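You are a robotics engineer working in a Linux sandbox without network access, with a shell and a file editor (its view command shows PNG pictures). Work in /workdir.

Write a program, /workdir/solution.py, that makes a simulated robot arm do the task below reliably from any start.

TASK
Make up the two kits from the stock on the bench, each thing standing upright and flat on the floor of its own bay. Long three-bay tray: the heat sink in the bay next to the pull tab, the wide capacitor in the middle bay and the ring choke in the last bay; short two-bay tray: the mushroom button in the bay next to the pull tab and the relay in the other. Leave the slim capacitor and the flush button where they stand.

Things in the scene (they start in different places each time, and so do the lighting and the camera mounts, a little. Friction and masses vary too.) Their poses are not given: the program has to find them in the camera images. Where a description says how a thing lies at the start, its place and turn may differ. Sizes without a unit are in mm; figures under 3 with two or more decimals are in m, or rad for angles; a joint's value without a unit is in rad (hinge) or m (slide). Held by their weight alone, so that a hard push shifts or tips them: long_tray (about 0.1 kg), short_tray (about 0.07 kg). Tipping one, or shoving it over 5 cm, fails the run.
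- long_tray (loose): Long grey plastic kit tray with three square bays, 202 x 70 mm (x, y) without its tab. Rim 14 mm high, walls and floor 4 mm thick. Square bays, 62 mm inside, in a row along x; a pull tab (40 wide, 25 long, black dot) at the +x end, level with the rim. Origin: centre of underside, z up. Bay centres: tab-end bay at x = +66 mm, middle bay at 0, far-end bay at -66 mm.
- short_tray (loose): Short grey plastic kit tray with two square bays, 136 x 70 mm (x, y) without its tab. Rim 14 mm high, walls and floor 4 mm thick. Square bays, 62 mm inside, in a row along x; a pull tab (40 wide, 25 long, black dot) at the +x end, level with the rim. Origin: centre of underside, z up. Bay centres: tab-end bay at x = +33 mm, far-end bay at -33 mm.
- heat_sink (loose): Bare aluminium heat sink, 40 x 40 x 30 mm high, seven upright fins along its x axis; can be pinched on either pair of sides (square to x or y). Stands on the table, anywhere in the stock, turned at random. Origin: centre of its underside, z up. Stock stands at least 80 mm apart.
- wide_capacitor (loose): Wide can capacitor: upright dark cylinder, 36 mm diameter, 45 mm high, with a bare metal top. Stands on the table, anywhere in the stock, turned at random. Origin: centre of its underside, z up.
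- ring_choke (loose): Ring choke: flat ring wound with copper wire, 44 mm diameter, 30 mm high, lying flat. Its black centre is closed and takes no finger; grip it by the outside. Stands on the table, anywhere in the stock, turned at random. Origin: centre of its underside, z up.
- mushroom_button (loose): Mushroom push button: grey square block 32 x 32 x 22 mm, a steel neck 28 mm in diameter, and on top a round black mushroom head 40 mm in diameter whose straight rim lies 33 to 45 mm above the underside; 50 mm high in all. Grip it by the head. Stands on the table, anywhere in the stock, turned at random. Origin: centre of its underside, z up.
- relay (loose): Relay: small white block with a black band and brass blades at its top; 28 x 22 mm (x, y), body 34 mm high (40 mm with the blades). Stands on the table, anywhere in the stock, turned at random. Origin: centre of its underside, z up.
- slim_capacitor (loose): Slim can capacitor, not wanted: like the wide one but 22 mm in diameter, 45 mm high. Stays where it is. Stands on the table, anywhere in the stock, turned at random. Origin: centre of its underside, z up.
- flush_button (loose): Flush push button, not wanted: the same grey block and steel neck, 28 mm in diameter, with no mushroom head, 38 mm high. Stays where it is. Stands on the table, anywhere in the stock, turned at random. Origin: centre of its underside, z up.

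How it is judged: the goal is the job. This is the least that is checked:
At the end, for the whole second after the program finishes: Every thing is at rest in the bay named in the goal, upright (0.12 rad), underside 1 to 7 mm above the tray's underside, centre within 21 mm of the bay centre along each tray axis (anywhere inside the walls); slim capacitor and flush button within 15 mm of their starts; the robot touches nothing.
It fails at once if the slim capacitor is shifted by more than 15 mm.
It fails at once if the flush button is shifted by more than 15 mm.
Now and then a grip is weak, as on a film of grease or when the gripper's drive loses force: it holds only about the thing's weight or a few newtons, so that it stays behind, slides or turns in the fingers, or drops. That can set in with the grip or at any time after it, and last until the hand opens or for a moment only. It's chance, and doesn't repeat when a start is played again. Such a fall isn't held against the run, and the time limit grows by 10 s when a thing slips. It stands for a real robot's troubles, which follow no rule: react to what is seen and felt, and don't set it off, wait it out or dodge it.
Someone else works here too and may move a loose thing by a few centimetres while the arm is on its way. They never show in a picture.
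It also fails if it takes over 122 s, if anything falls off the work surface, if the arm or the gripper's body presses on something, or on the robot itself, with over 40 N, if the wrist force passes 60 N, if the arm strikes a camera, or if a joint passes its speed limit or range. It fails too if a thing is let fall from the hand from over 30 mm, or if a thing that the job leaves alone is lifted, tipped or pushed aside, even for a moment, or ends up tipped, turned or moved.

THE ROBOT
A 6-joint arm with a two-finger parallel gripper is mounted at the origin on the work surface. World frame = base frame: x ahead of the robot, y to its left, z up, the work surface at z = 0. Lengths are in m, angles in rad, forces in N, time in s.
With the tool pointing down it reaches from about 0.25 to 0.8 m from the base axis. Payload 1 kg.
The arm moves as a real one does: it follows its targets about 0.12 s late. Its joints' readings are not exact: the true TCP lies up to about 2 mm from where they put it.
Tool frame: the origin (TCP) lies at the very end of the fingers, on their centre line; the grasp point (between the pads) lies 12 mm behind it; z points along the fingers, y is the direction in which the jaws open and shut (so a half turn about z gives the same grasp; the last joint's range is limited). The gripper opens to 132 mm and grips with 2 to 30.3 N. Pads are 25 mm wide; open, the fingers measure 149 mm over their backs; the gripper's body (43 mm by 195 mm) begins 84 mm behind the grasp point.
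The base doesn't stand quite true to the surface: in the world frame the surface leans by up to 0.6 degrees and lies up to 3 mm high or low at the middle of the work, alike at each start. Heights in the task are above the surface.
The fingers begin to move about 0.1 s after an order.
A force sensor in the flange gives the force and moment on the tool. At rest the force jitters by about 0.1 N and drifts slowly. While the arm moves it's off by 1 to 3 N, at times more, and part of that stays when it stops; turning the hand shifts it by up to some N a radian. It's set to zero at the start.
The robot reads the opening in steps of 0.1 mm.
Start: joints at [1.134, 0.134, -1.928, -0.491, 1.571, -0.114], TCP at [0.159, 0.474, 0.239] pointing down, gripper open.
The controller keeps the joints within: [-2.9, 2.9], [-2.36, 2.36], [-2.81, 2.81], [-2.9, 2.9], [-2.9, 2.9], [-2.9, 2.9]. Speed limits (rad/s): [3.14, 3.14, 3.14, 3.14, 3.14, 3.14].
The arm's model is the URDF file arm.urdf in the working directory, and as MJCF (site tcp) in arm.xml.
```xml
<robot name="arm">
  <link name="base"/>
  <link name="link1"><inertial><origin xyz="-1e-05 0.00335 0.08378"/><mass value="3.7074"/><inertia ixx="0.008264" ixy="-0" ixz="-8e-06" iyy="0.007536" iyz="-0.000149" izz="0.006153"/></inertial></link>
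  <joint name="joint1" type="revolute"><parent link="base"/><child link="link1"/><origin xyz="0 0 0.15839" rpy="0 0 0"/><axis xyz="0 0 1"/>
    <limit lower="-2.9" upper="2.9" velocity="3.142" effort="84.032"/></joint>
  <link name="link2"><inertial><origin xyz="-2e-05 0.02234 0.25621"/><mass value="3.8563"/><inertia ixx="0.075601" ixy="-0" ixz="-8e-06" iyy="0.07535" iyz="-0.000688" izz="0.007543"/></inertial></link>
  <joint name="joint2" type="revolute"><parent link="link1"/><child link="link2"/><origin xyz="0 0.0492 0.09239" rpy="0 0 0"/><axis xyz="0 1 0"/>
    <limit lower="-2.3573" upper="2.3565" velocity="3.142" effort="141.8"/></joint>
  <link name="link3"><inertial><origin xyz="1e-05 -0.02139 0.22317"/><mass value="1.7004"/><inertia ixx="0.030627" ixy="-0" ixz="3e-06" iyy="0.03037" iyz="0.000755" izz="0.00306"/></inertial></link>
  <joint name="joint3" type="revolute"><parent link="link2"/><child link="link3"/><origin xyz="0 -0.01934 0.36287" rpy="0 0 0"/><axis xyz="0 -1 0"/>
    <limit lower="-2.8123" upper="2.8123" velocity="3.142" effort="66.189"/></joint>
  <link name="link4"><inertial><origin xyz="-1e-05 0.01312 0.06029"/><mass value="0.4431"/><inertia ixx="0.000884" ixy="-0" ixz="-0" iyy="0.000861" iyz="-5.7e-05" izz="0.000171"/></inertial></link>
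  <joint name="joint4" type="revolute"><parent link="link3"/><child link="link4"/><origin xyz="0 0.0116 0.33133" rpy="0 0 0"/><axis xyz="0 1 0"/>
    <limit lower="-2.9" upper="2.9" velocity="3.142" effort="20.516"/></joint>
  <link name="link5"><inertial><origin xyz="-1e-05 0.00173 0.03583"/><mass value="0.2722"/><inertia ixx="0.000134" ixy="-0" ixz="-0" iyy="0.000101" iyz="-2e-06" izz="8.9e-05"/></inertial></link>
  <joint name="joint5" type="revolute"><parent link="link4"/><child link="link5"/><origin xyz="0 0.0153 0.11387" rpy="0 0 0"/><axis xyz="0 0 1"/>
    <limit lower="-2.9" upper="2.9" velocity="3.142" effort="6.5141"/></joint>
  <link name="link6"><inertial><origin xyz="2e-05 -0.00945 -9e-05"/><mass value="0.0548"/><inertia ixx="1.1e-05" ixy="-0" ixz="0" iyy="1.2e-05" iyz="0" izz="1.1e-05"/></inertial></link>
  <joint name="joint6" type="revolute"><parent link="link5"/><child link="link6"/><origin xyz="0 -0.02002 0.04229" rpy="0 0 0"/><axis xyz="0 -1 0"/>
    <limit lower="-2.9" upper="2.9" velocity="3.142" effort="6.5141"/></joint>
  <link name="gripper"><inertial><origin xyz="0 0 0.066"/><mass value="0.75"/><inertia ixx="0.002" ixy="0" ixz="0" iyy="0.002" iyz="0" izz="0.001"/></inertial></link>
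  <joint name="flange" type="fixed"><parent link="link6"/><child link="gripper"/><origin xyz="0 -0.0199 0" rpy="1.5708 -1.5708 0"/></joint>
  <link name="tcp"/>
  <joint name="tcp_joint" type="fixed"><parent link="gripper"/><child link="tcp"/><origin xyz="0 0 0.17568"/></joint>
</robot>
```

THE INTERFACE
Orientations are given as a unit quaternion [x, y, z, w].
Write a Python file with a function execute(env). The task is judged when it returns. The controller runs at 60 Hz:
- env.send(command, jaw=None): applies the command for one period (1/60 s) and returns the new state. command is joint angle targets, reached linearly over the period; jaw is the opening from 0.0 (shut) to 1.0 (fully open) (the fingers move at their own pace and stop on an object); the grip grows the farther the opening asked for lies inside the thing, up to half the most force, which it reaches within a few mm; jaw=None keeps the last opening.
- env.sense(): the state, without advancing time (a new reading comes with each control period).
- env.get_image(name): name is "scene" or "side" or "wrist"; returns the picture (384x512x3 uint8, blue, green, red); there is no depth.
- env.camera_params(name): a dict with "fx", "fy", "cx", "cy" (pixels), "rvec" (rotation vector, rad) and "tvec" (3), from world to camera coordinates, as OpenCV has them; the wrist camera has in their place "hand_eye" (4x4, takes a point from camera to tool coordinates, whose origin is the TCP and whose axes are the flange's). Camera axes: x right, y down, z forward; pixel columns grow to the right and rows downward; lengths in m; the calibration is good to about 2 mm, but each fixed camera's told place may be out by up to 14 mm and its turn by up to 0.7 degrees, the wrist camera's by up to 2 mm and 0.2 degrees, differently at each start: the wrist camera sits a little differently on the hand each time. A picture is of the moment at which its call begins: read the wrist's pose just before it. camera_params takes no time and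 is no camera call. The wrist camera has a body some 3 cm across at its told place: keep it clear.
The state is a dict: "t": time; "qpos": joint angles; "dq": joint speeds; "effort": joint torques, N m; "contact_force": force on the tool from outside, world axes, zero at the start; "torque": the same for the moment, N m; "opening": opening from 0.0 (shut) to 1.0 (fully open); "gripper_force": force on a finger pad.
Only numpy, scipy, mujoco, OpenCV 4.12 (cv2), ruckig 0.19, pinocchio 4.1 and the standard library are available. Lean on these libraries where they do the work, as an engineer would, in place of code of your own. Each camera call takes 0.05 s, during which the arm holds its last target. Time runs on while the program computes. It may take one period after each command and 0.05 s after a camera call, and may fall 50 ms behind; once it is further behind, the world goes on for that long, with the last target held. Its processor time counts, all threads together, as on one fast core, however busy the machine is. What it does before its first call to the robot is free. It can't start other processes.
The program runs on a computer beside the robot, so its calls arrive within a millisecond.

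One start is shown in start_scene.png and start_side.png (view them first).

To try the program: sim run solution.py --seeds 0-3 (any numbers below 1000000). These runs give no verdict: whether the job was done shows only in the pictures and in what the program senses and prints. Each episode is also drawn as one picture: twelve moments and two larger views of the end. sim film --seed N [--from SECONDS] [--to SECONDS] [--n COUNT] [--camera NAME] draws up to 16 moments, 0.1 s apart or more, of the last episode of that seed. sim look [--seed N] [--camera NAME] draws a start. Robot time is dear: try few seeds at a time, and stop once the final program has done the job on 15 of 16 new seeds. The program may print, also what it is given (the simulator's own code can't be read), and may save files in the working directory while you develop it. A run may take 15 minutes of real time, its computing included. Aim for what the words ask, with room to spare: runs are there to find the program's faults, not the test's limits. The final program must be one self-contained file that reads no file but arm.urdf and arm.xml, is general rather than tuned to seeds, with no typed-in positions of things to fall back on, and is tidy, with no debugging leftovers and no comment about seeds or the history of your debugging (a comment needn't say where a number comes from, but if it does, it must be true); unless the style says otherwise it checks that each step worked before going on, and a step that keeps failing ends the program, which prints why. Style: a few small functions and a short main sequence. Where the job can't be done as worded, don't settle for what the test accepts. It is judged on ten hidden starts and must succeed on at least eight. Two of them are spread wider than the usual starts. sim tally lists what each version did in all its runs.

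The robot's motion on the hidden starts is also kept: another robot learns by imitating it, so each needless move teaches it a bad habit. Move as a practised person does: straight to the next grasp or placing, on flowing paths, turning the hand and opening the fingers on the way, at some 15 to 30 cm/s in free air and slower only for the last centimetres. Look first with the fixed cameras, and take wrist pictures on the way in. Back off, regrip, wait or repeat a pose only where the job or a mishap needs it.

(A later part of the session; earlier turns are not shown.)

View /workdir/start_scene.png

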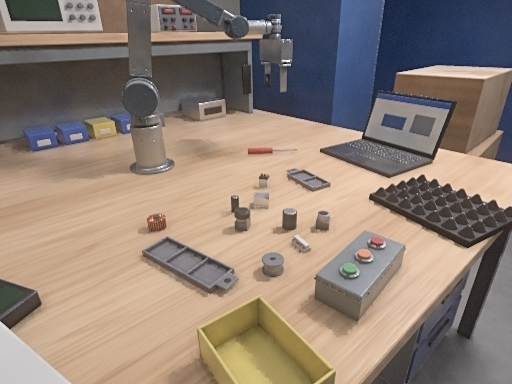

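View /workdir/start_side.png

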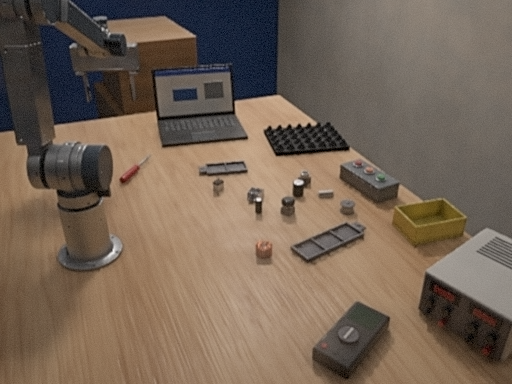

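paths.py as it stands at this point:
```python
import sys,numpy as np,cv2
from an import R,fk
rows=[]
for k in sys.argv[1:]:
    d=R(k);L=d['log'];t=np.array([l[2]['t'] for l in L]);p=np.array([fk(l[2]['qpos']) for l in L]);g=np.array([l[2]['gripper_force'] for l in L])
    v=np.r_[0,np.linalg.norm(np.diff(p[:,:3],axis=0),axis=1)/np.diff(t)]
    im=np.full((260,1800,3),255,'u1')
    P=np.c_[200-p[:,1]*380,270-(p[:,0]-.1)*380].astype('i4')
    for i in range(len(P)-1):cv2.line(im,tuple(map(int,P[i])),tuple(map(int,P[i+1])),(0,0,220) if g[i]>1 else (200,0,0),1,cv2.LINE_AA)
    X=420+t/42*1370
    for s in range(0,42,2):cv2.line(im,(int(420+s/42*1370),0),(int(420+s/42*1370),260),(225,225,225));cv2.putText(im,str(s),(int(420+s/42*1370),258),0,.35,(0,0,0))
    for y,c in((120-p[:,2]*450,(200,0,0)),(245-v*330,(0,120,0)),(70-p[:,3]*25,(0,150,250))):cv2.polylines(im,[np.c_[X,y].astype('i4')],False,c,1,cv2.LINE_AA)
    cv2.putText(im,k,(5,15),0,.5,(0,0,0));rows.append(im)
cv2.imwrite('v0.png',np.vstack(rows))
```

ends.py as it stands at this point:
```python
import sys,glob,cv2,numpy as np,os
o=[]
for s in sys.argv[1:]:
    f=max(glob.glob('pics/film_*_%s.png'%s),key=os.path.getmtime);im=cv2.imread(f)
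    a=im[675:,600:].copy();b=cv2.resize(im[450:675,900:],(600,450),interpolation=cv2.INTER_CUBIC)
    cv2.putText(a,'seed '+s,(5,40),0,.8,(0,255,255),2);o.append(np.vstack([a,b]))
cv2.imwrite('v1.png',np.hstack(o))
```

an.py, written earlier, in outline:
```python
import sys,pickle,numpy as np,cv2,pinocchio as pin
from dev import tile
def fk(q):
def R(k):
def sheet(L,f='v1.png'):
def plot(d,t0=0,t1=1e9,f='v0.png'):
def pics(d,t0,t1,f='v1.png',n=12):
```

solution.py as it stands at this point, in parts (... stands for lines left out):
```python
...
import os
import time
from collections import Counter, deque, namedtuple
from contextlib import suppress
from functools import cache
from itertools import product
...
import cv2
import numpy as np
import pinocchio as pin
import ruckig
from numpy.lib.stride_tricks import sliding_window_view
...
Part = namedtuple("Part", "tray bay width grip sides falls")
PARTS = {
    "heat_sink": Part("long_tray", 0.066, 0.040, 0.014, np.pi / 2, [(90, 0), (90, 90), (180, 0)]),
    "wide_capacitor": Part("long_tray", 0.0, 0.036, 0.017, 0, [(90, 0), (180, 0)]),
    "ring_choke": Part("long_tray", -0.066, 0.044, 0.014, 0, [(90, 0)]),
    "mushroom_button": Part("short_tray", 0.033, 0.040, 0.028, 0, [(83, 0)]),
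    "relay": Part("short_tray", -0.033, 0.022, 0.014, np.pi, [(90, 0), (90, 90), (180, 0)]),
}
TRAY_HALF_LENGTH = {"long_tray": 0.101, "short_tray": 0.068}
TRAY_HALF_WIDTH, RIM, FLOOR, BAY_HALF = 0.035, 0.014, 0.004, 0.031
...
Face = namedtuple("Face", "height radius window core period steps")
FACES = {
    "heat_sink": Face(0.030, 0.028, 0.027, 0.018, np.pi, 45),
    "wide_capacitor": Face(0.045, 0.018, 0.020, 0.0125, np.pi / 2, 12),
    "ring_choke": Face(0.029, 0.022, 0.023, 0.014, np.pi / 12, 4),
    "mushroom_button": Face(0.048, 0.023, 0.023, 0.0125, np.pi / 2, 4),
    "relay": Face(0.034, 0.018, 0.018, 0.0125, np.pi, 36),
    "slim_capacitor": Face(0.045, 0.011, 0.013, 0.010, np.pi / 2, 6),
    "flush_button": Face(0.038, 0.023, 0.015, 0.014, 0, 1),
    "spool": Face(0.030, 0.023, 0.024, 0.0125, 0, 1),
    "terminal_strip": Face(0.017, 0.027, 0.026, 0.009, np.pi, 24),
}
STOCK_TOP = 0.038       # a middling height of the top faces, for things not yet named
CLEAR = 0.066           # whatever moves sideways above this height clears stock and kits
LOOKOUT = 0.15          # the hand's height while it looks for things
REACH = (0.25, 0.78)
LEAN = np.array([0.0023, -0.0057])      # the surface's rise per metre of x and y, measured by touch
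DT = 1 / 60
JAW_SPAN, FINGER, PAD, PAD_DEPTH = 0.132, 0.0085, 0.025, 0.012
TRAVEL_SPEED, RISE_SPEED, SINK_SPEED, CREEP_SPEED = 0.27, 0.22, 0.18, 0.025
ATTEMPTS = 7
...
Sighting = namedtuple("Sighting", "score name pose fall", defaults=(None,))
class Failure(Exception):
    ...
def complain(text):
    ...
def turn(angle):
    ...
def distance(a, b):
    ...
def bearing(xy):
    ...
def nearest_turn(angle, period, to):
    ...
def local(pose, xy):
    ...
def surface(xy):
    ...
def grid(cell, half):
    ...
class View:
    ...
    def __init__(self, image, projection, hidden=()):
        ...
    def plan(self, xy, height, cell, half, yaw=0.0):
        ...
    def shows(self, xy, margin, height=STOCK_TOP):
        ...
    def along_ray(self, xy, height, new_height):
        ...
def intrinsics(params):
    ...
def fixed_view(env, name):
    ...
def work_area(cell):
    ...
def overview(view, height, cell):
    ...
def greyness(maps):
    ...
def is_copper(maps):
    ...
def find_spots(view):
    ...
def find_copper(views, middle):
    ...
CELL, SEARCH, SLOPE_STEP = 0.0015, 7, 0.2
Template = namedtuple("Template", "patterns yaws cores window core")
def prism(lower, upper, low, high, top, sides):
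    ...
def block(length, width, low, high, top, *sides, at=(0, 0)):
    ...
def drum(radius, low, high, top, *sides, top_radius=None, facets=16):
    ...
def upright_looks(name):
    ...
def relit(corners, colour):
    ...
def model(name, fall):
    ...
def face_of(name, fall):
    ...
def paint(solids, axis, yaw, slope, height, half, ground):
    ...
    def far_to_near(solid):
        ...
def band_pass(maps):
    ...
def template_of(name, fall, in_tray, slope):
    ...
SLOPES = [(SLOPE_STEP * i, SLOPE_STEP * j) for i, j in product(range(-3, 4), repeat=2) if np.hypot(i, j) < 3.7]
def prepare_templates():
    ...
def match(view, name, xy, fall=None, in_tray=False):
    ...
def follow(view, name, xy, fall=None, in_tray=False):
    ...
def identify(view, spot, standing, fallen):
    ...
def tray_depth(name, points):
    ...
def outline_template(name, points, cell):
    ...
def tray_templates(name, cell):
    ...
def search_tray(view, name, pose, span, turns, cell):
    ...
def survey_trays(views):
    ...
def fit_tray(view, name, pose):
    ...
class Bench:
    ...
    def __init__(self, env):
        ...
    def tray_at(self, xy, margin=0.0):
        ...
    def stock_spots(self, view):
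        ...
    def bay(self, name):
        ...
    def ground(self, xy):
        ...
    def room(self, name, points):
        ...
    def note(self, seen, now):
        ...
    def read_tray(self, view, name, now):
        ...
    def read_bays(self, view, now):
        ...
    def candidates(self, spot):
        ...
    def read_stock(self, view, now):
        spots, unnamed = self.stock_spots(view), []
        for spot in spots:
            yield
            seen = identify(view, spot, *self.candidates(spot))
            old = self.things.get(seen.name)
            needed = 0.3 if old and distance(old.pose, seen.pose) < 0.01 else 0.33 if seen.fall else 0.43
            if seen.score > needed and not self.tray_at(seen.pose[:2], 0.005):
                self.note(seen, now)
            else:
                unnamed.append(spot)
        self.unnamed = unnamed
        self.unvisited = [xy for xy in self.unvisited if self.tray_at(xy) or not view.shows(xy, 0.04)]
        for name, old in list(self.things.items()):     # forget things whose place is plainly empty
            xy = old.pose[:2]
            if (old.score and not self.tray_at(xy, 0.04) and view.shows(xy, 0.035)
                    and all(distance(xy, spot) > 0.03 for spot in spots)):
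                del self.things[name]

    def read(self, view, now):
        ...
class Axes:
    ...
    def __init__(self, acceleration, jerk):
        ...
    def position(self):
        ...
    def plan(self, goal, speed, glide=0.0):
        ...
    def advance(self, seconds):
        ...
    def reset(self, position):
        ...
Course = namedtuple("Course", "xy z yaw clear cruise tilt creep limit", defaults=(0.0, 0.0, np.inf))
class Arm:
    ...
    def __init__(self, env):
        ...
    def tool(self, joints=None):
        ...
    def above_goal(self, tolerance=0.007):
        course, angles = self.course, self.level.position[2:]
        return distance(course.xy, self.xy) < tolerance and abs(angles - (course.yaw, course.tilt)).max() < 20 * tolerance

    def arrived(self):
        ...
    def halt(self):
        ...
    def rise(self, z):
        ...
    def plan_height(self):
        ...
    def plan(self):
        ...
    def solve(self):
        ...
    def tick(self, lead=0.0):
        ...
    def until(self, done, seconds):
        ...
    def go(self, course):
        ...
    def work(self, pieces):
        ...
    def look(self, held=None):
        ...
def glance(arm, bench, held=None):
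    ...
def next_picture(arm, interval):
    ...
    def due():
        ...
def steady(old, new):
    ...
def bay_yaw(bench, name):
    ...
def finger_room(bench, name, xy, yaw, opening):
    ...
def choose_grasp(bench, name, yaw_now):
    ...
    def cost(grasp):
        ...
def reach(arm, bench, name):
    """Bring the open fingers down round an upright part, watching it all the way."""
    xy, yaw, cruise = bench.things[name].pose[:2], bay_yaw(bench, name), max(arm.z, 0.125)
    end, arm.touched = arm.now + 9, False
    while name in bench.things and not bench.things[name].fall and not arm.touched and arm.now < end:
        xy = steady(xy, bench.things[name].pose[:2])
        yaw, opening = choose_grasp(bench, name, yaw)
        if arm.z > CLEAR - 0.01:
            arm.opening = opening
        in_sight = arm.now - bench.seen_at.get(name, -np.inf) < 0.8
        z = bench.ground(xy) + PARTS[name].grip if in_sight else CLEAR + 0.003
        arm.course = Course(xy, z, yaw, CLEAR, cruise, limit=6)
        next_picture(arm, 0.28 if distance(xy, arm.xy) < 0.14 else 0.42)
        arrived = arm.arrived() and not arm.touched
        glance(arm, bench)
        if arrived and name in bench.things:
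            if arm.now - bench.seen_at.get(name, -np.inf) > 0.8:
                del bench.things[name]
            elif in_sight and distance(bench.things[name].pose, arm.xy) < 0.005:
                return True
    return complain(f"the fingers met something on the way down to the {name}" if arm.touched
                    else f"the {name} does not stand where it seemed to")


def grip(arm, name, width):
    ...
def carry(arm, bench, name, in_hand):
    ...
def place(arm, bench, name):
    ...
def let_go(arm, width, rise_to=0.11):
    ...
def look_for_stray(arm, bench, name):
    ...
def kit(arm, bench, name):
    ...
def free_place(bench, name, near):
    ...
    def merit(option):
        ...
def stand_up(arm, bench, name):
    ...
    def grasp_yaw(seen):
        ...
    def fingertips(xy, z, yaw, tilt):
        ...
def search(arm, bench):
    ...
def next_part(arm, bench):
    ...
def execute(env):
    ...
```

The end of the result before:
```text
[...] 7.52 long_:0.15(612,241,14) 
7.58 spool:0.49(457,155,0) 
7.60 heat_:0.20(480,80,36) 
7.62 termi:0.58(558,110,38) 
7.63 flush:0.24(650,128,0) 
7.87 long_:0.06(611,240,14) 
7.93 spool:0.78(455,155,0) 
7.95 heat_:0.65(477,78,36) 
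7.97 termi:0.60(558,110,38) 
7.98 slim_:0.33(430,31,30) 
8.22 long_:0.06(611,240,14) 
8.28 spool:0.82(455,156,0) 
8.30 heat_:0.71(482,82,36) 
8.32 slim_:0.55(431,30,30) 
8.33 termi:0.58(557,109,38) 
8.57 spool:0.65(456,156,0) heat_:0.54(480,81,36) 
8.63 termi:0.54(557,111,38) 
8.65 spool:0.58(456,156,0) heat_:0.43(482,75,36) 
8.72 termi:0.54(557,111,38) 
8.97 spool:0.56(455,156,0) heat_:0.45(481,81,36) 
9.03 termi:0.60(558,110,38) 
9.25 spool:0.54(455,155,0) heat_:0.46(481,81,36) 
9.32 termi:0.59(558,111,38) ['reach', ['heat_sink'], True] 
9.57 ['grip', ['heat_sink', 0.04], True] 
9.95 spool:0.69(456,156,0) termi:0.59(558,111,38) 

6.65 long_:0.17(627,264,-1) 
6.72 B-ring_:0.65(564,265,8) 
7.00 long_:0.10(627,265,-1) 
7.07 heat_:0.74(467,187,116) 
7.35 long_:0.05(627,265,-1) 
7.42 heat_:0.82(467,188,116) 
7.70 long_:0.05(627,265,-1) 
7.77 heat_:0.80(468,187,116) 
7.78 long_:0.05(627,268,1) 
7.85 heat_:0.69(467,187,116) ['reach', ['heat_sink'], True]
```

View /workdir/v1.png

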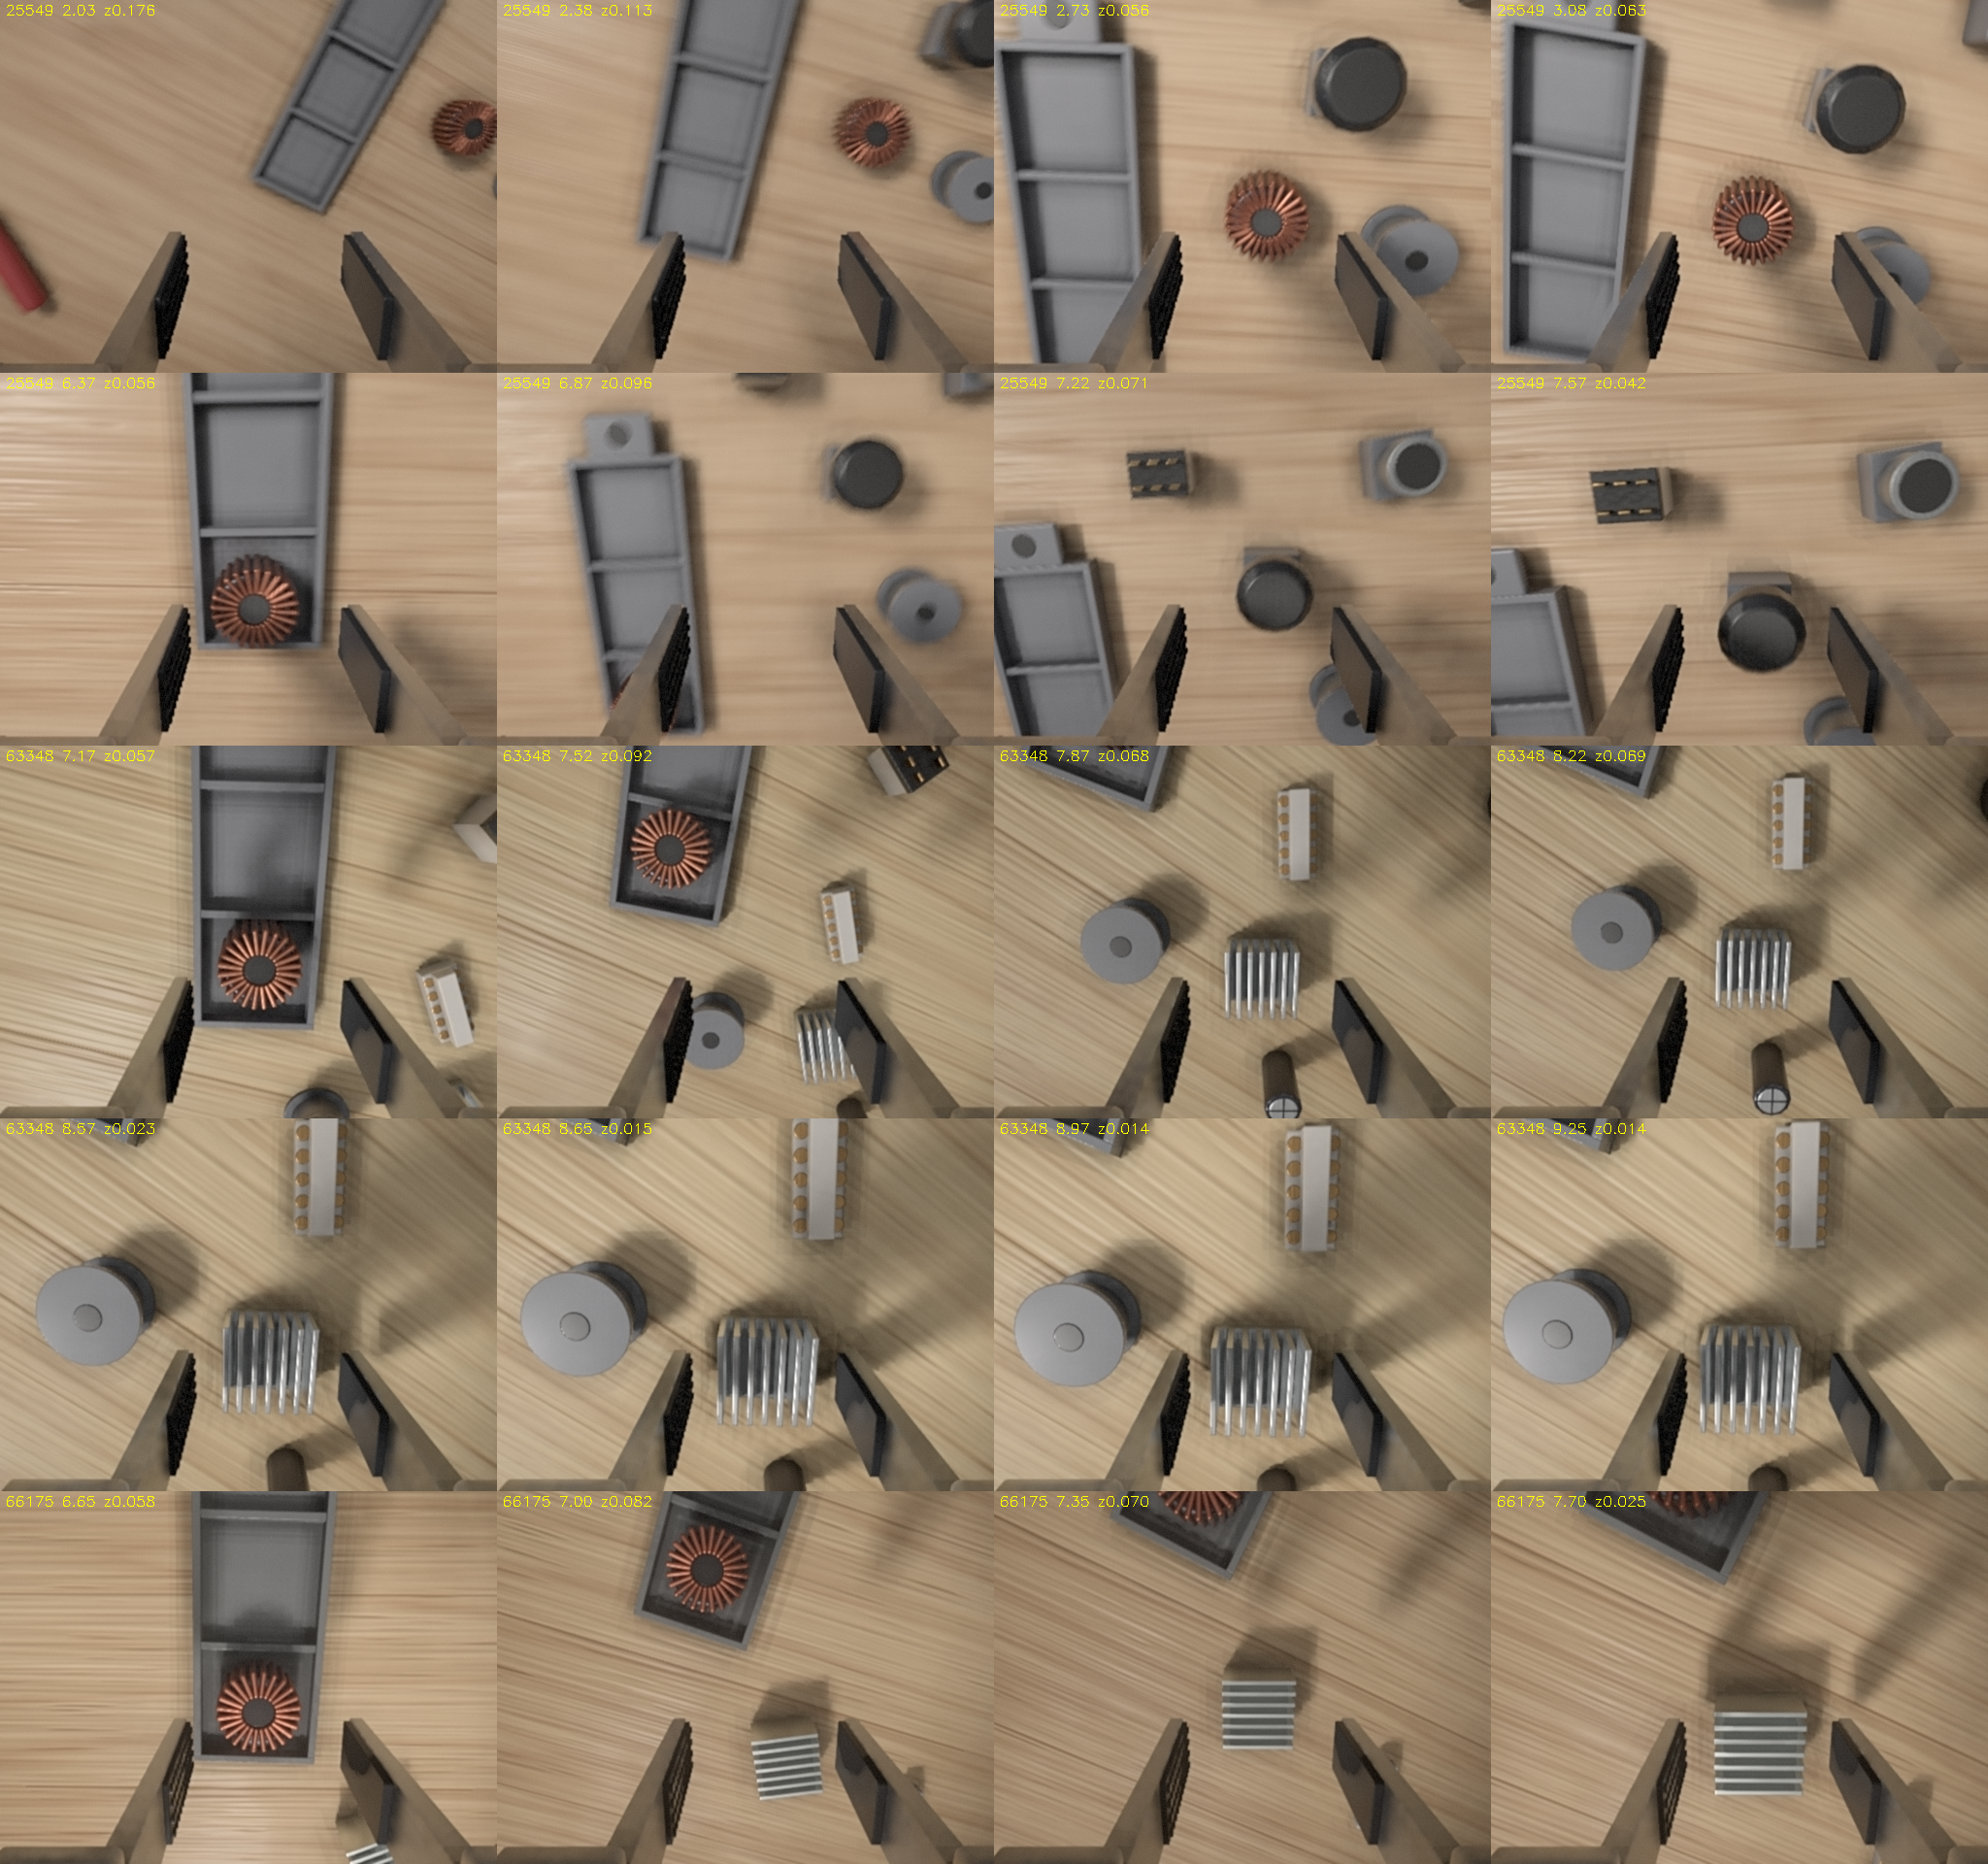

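```bash
cd /workdir && python3 - <<'E'
s=open('solution.py').read()
def rep(a,b):
    global s
    assert s.count(a)==1,a
    s=s.replace(a,b)
rep("if in_sight else CLEAR + 0.003","if in_sight else CLEAR + 0.03")
rep("unnamed.append(spot)","unnamed.append(seen.pose[:2] if seen.score > 0.3 else spot)")
rep("distance(bench.things[name].pose, arm.xy) < 0.005:","distance(bench.things[name].pose, arm.xy) < 0.007:")
rep("""        course, angles = self.course, self.level.position[2:]
        return distance(course.xy, self.xy) < tolerance and abs(angles - (course.yaw, course.tilt)).max() < 20 * tolerance
""","""        to_turn = abs(self.level.position[2:] - (self.course.yaw, self.course.tilt)).max()
        return distance(self.course.xy, self.xy) < tolerance and to_turn < 20 * tolerance
""")
open('solution.py','w').write(s)
E
sim run dbg.py --seeds 48-51 | grep -v drawn | tee out.txt; python3 paths.py $(awk '$1=="log"{print $2}' out.txt); python3 ends.py 48 49 50 51
```

View /workdir/v0.png

View /workdir/v1.png

```text
seed 48: ran (29.21 s, 0.79 s of it while the program computed)
  peaks (forces smoothed over 0.04 s; joint_speed as a share of its limit): {'wrist_N': 17.79, 'joint_speed': 0.57}; upsets: ['heat_sink was moved 16 mm at 2.7 s']
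  printed:
    27.52 both kits are made up
    log 82583 ring:1.2 rela:1.3 wide:2.0 mush:0.9 heat:2.0
seed 49: ran (30.96 s, 0.84 s of it while the program computed)
  peaks (forces smoothed over 0.04 s; joint_speed as a share of its limit): {'wrist_N': 11.49, 'joint_speed': 0.29}; upsets: ['heat_sink was moved 26 mm at 3.0 s']
  printed:
    29.24 both kits are made up
    log 48681 ring:1.0 mush:1.4 wide:-0.6 rela:2.0 heat:1.0
seed 50: ran (34.24 s, 0.88 s of it while the program computed)
  peaks (forces smoothed over 0.04 s; joint_speed as a share of its limit): {'wrist_N': 12.17, 'joint_speed': 0.51}
  printed:
    32.50 both kits are made up
    log 59367 ring:2.0 heat:1.4 wide:0.1 rela:0.2 mush:1.8
seed 51: ran (28.99 s, 0.79 s of it while the program computed)
  peaks (forces smoothed over 0.04 s; joint_speed as a share of its limit): {'wrist_N': 12.43, 'joint_speed': 0.55}
  printed:
    27.32 both kits are made up
    log 39799 ring:1.0 rela:1.8 heat:1.8 wide:1.6 mush:1.2
4 run
```

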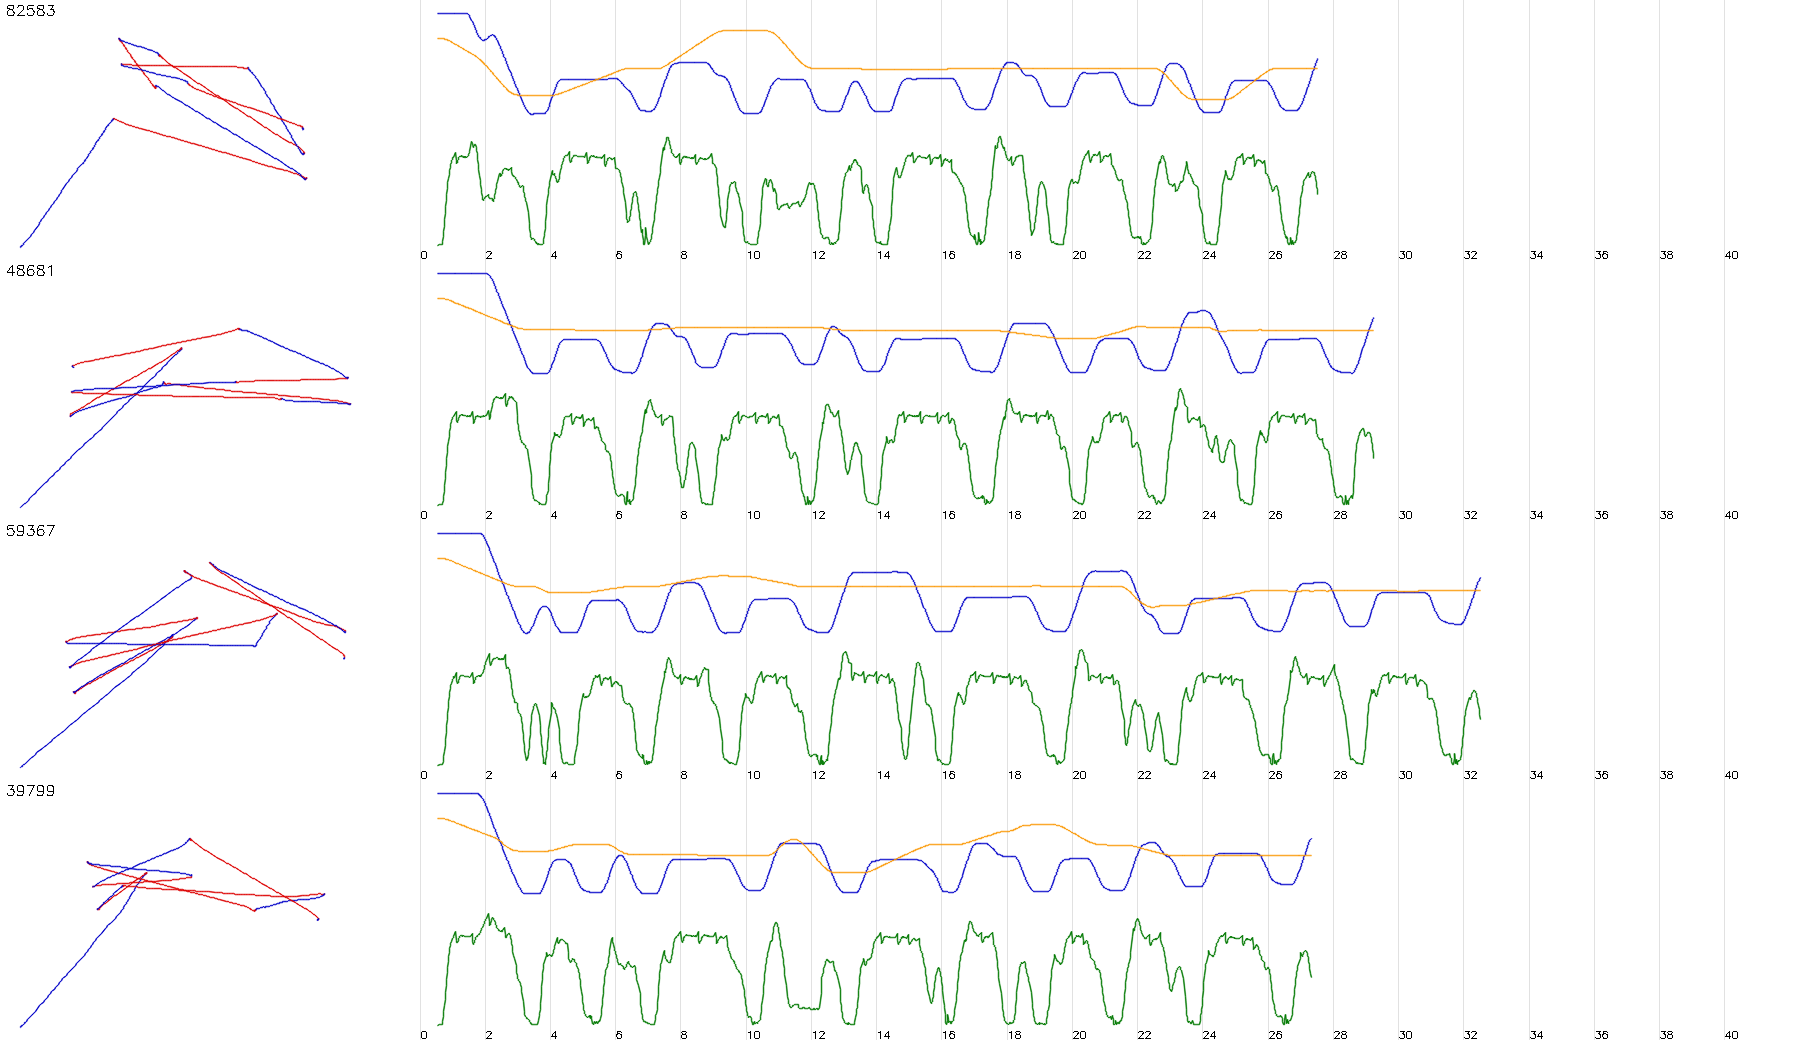

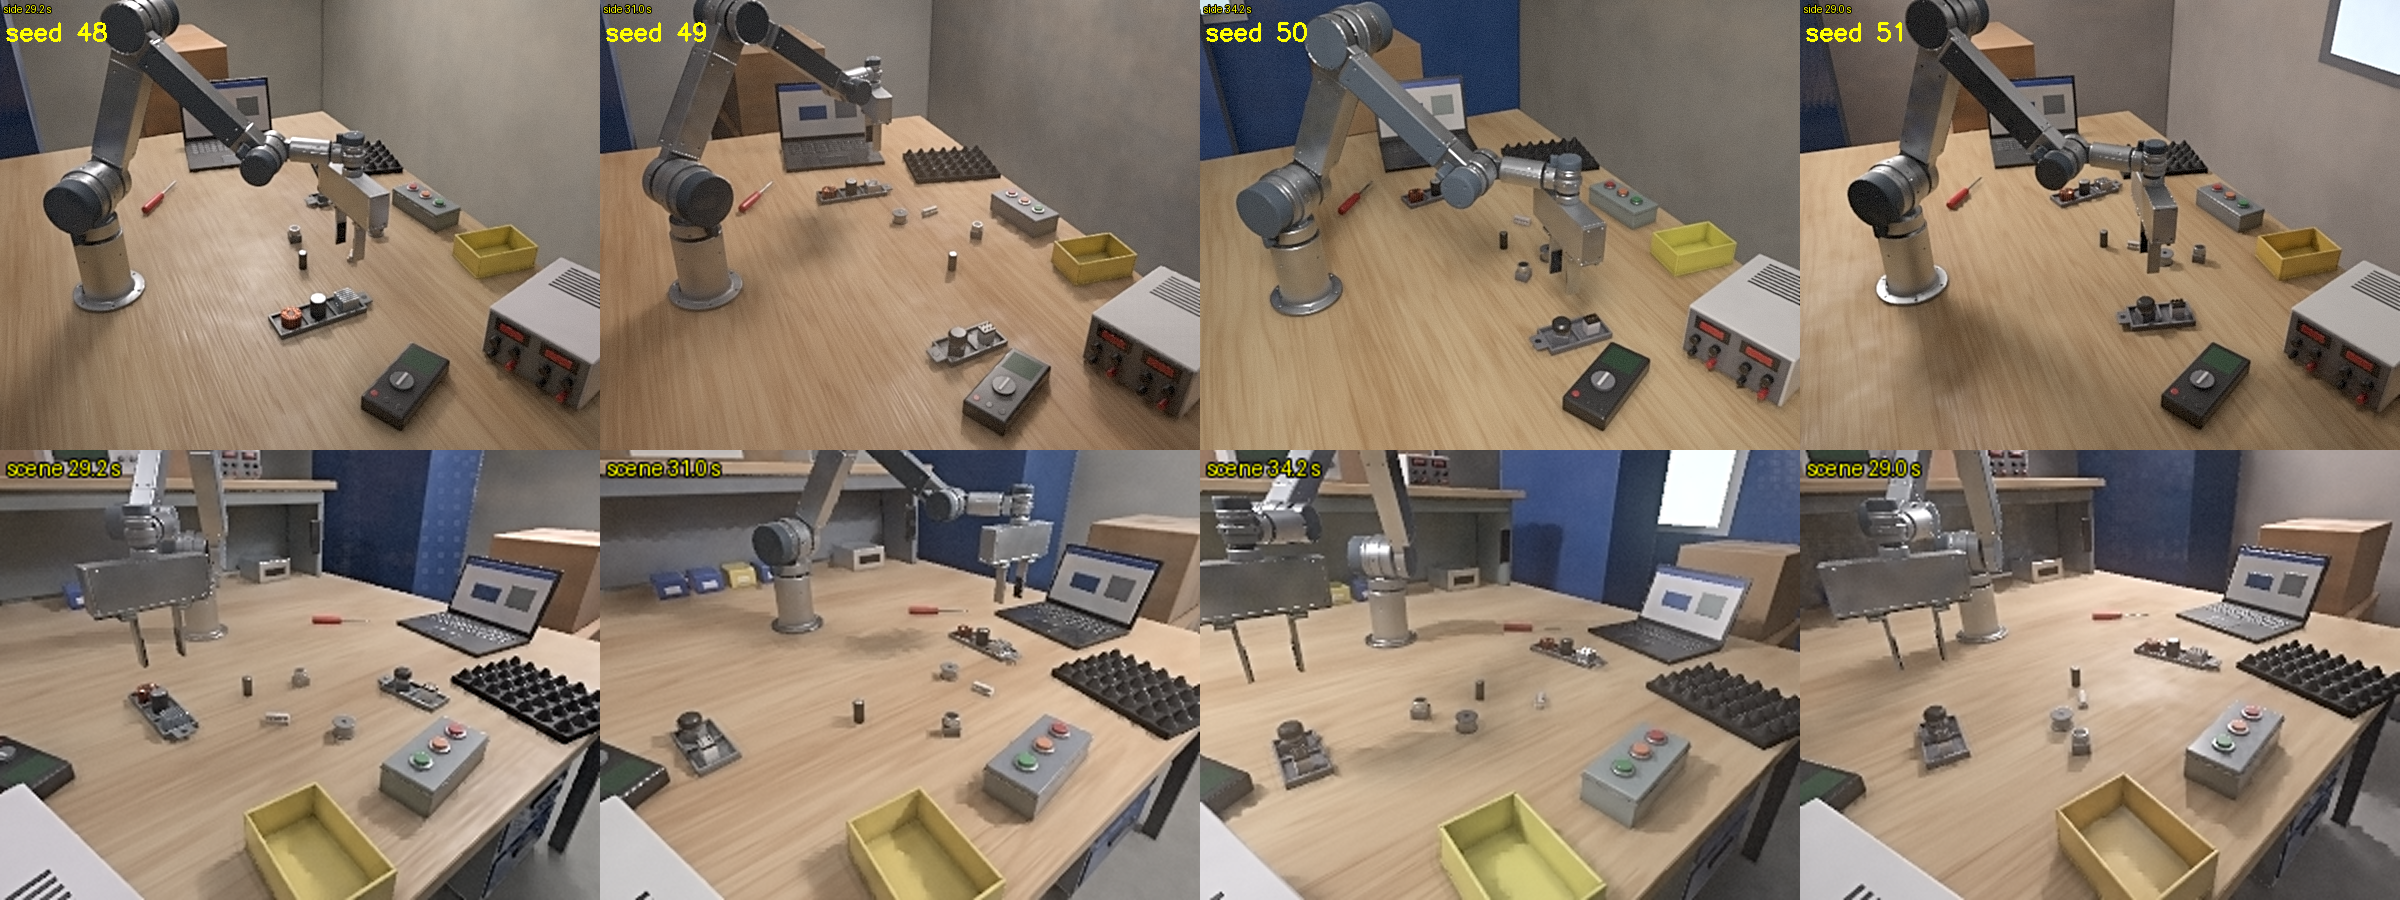

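```bash
cd /workdir && python3 an.py 59367 2 4.5; python3 an.py 39799 10 13; python3 an.py 59367 20 23; python3 -c "
from an import *
def ts(k,a,b):return [p[1]['t'] for p in R(k)['pics'] if a<p[1]['t']<b][:4]
sheet([(59367,ts(59367,2.2,4)),(39799,ts(39799,10.4,13))])"
```

View /workdir/v1.png

```text

2.05 long_:0.22(425,338,9) 
2.12 ring_:0.54(507,73,11) 
2.55 heat_:0.36(552,8,32) 
2.62 ring_:0.69(506,72,11) 
2.63 slim_:0.59(490,-12,15) 
2.65 termi:0.49(587,80,128) 
2.90 heat_:0.72(550,8,32) ring_:0.71(506,73,11) 
2.97 termi:0.62(585,81,128) 
2.98 slim_:0.14(490,-12,60) 
3.60 heat_:0.74(551,8,32) ring_:0.66(503,74,11) 
3.67 termi:0.63(585,82,128) 
3.68 slim_:0.14(488,-14,60) 
3.95 heat_:0.73(549,8,32) ring_:0.69(505,73,11) 
4.02 slim_:0.60(488,-13,15) 
4.03 termi:0.64(584,80,128) 
4.20 heat_:0.71(549,8,32) ring_:0.69(505,73,11) 
4.27 termi:0.64(585,81,128) 
4.28 slim_:0.42(489,-12,15) ['reach', ['ring_choke'], True] 

10.12 ['carry', ['relay', np.float64(6.16113684660832e-05)], np.float64(0.001795230313558497)] ['touch', 'relay', True, np.float64(0.001795230313558497)] 
10.68 short:0.20(479,-319,167) 
10.75 B-relay:0.41(511,-326,165) slim_:0.16(489,-194,15) 
11.18 short:0.14(479,-316,167) 
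11.25 heat_:0.68(466,-143,128) 
11.27 spool:0.41(583,-128,0) 
11.28 termi:0.33(546,-47,143) 
11.53 short:0.13(479,-316,167) 
11.60 heat_:0.71(468,-144,128) 
11.62 slim_:0.27(579,-142,75) 
11.63 termi:0.22(547,-47,143) 
11.88 short:0.16(479,-316,170) 
11.95 spool:0.58(584,-128,0) 
11.97 heat_:0.54(468,-144,128) 
11.98 termi:0.54(546,-46,143) 
12.23 short:0.19(482,-316,167) 
12.30 spool:0.75(584,-130,0) 
12.32 heat_:0.68(468,-146,128) 
12.33 slim_:0.73(473,-7,15) termi:0.56(545,-47,143) 
12.58 spool:0.83(584,-130,0) heat_:0.58(468,-147,128) 
12.65 termi:0.40(546,-48,143) 
12.82 heat_:0.59(468,-146,128) spool:0.41(584,-131,0) 
12.88 flush:0.20(533,-74,0) ['reach', ['heat_sink'], True] 

20.02 long_:0.20(423,338,10) 
20.08 B-wide_:0.48(423,340,75) ['search', [], None] 
20.40 long_:0.20(424,337,10) ['search', [], None] 
20.78 long_:0.12(424,334,10) 
20.85 termi:0.66(586,79,128) 
20.87 slim_:0.21(670,65,60) 
20.88 termi:0.42(483,1,60) ['search', [], None] 
21.17 mushr:0.40(700,-25,68) flush:0.25(583,-68,0) 
21.23 termi:0.70(586,78,128) 
21.25 relay:0.60(679,41,145) ['search', [], None] 
21.52 mushr:0.62(700,-25,23) slim_:0.30(590,-91,30) 
21.58 relay:0.60(678,41,145) 
21.87 spool:0.73(570,-101,0) mushr:0.63(699,-25,45) 
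21.93 relay:0.56(676,42,140) 
21.95 termi:0.13(609,61,158) 
22.22 mushr:0.60(699,-25,45) relay:0.54(676,42,145) 
22.28 termi:0.36(586,77,128) 
22.57 mushr:0.58(699,-25,45) relay:0.63(676,42,145) 
22.63 flush:0.25(626,65,0) 
22.70 mushr:0.56(698,-24,23) relay:0.59(676,43,145) ['reach', ['relay'], True] 
23.00 ['grip', ['relay', 0.022], True]
```

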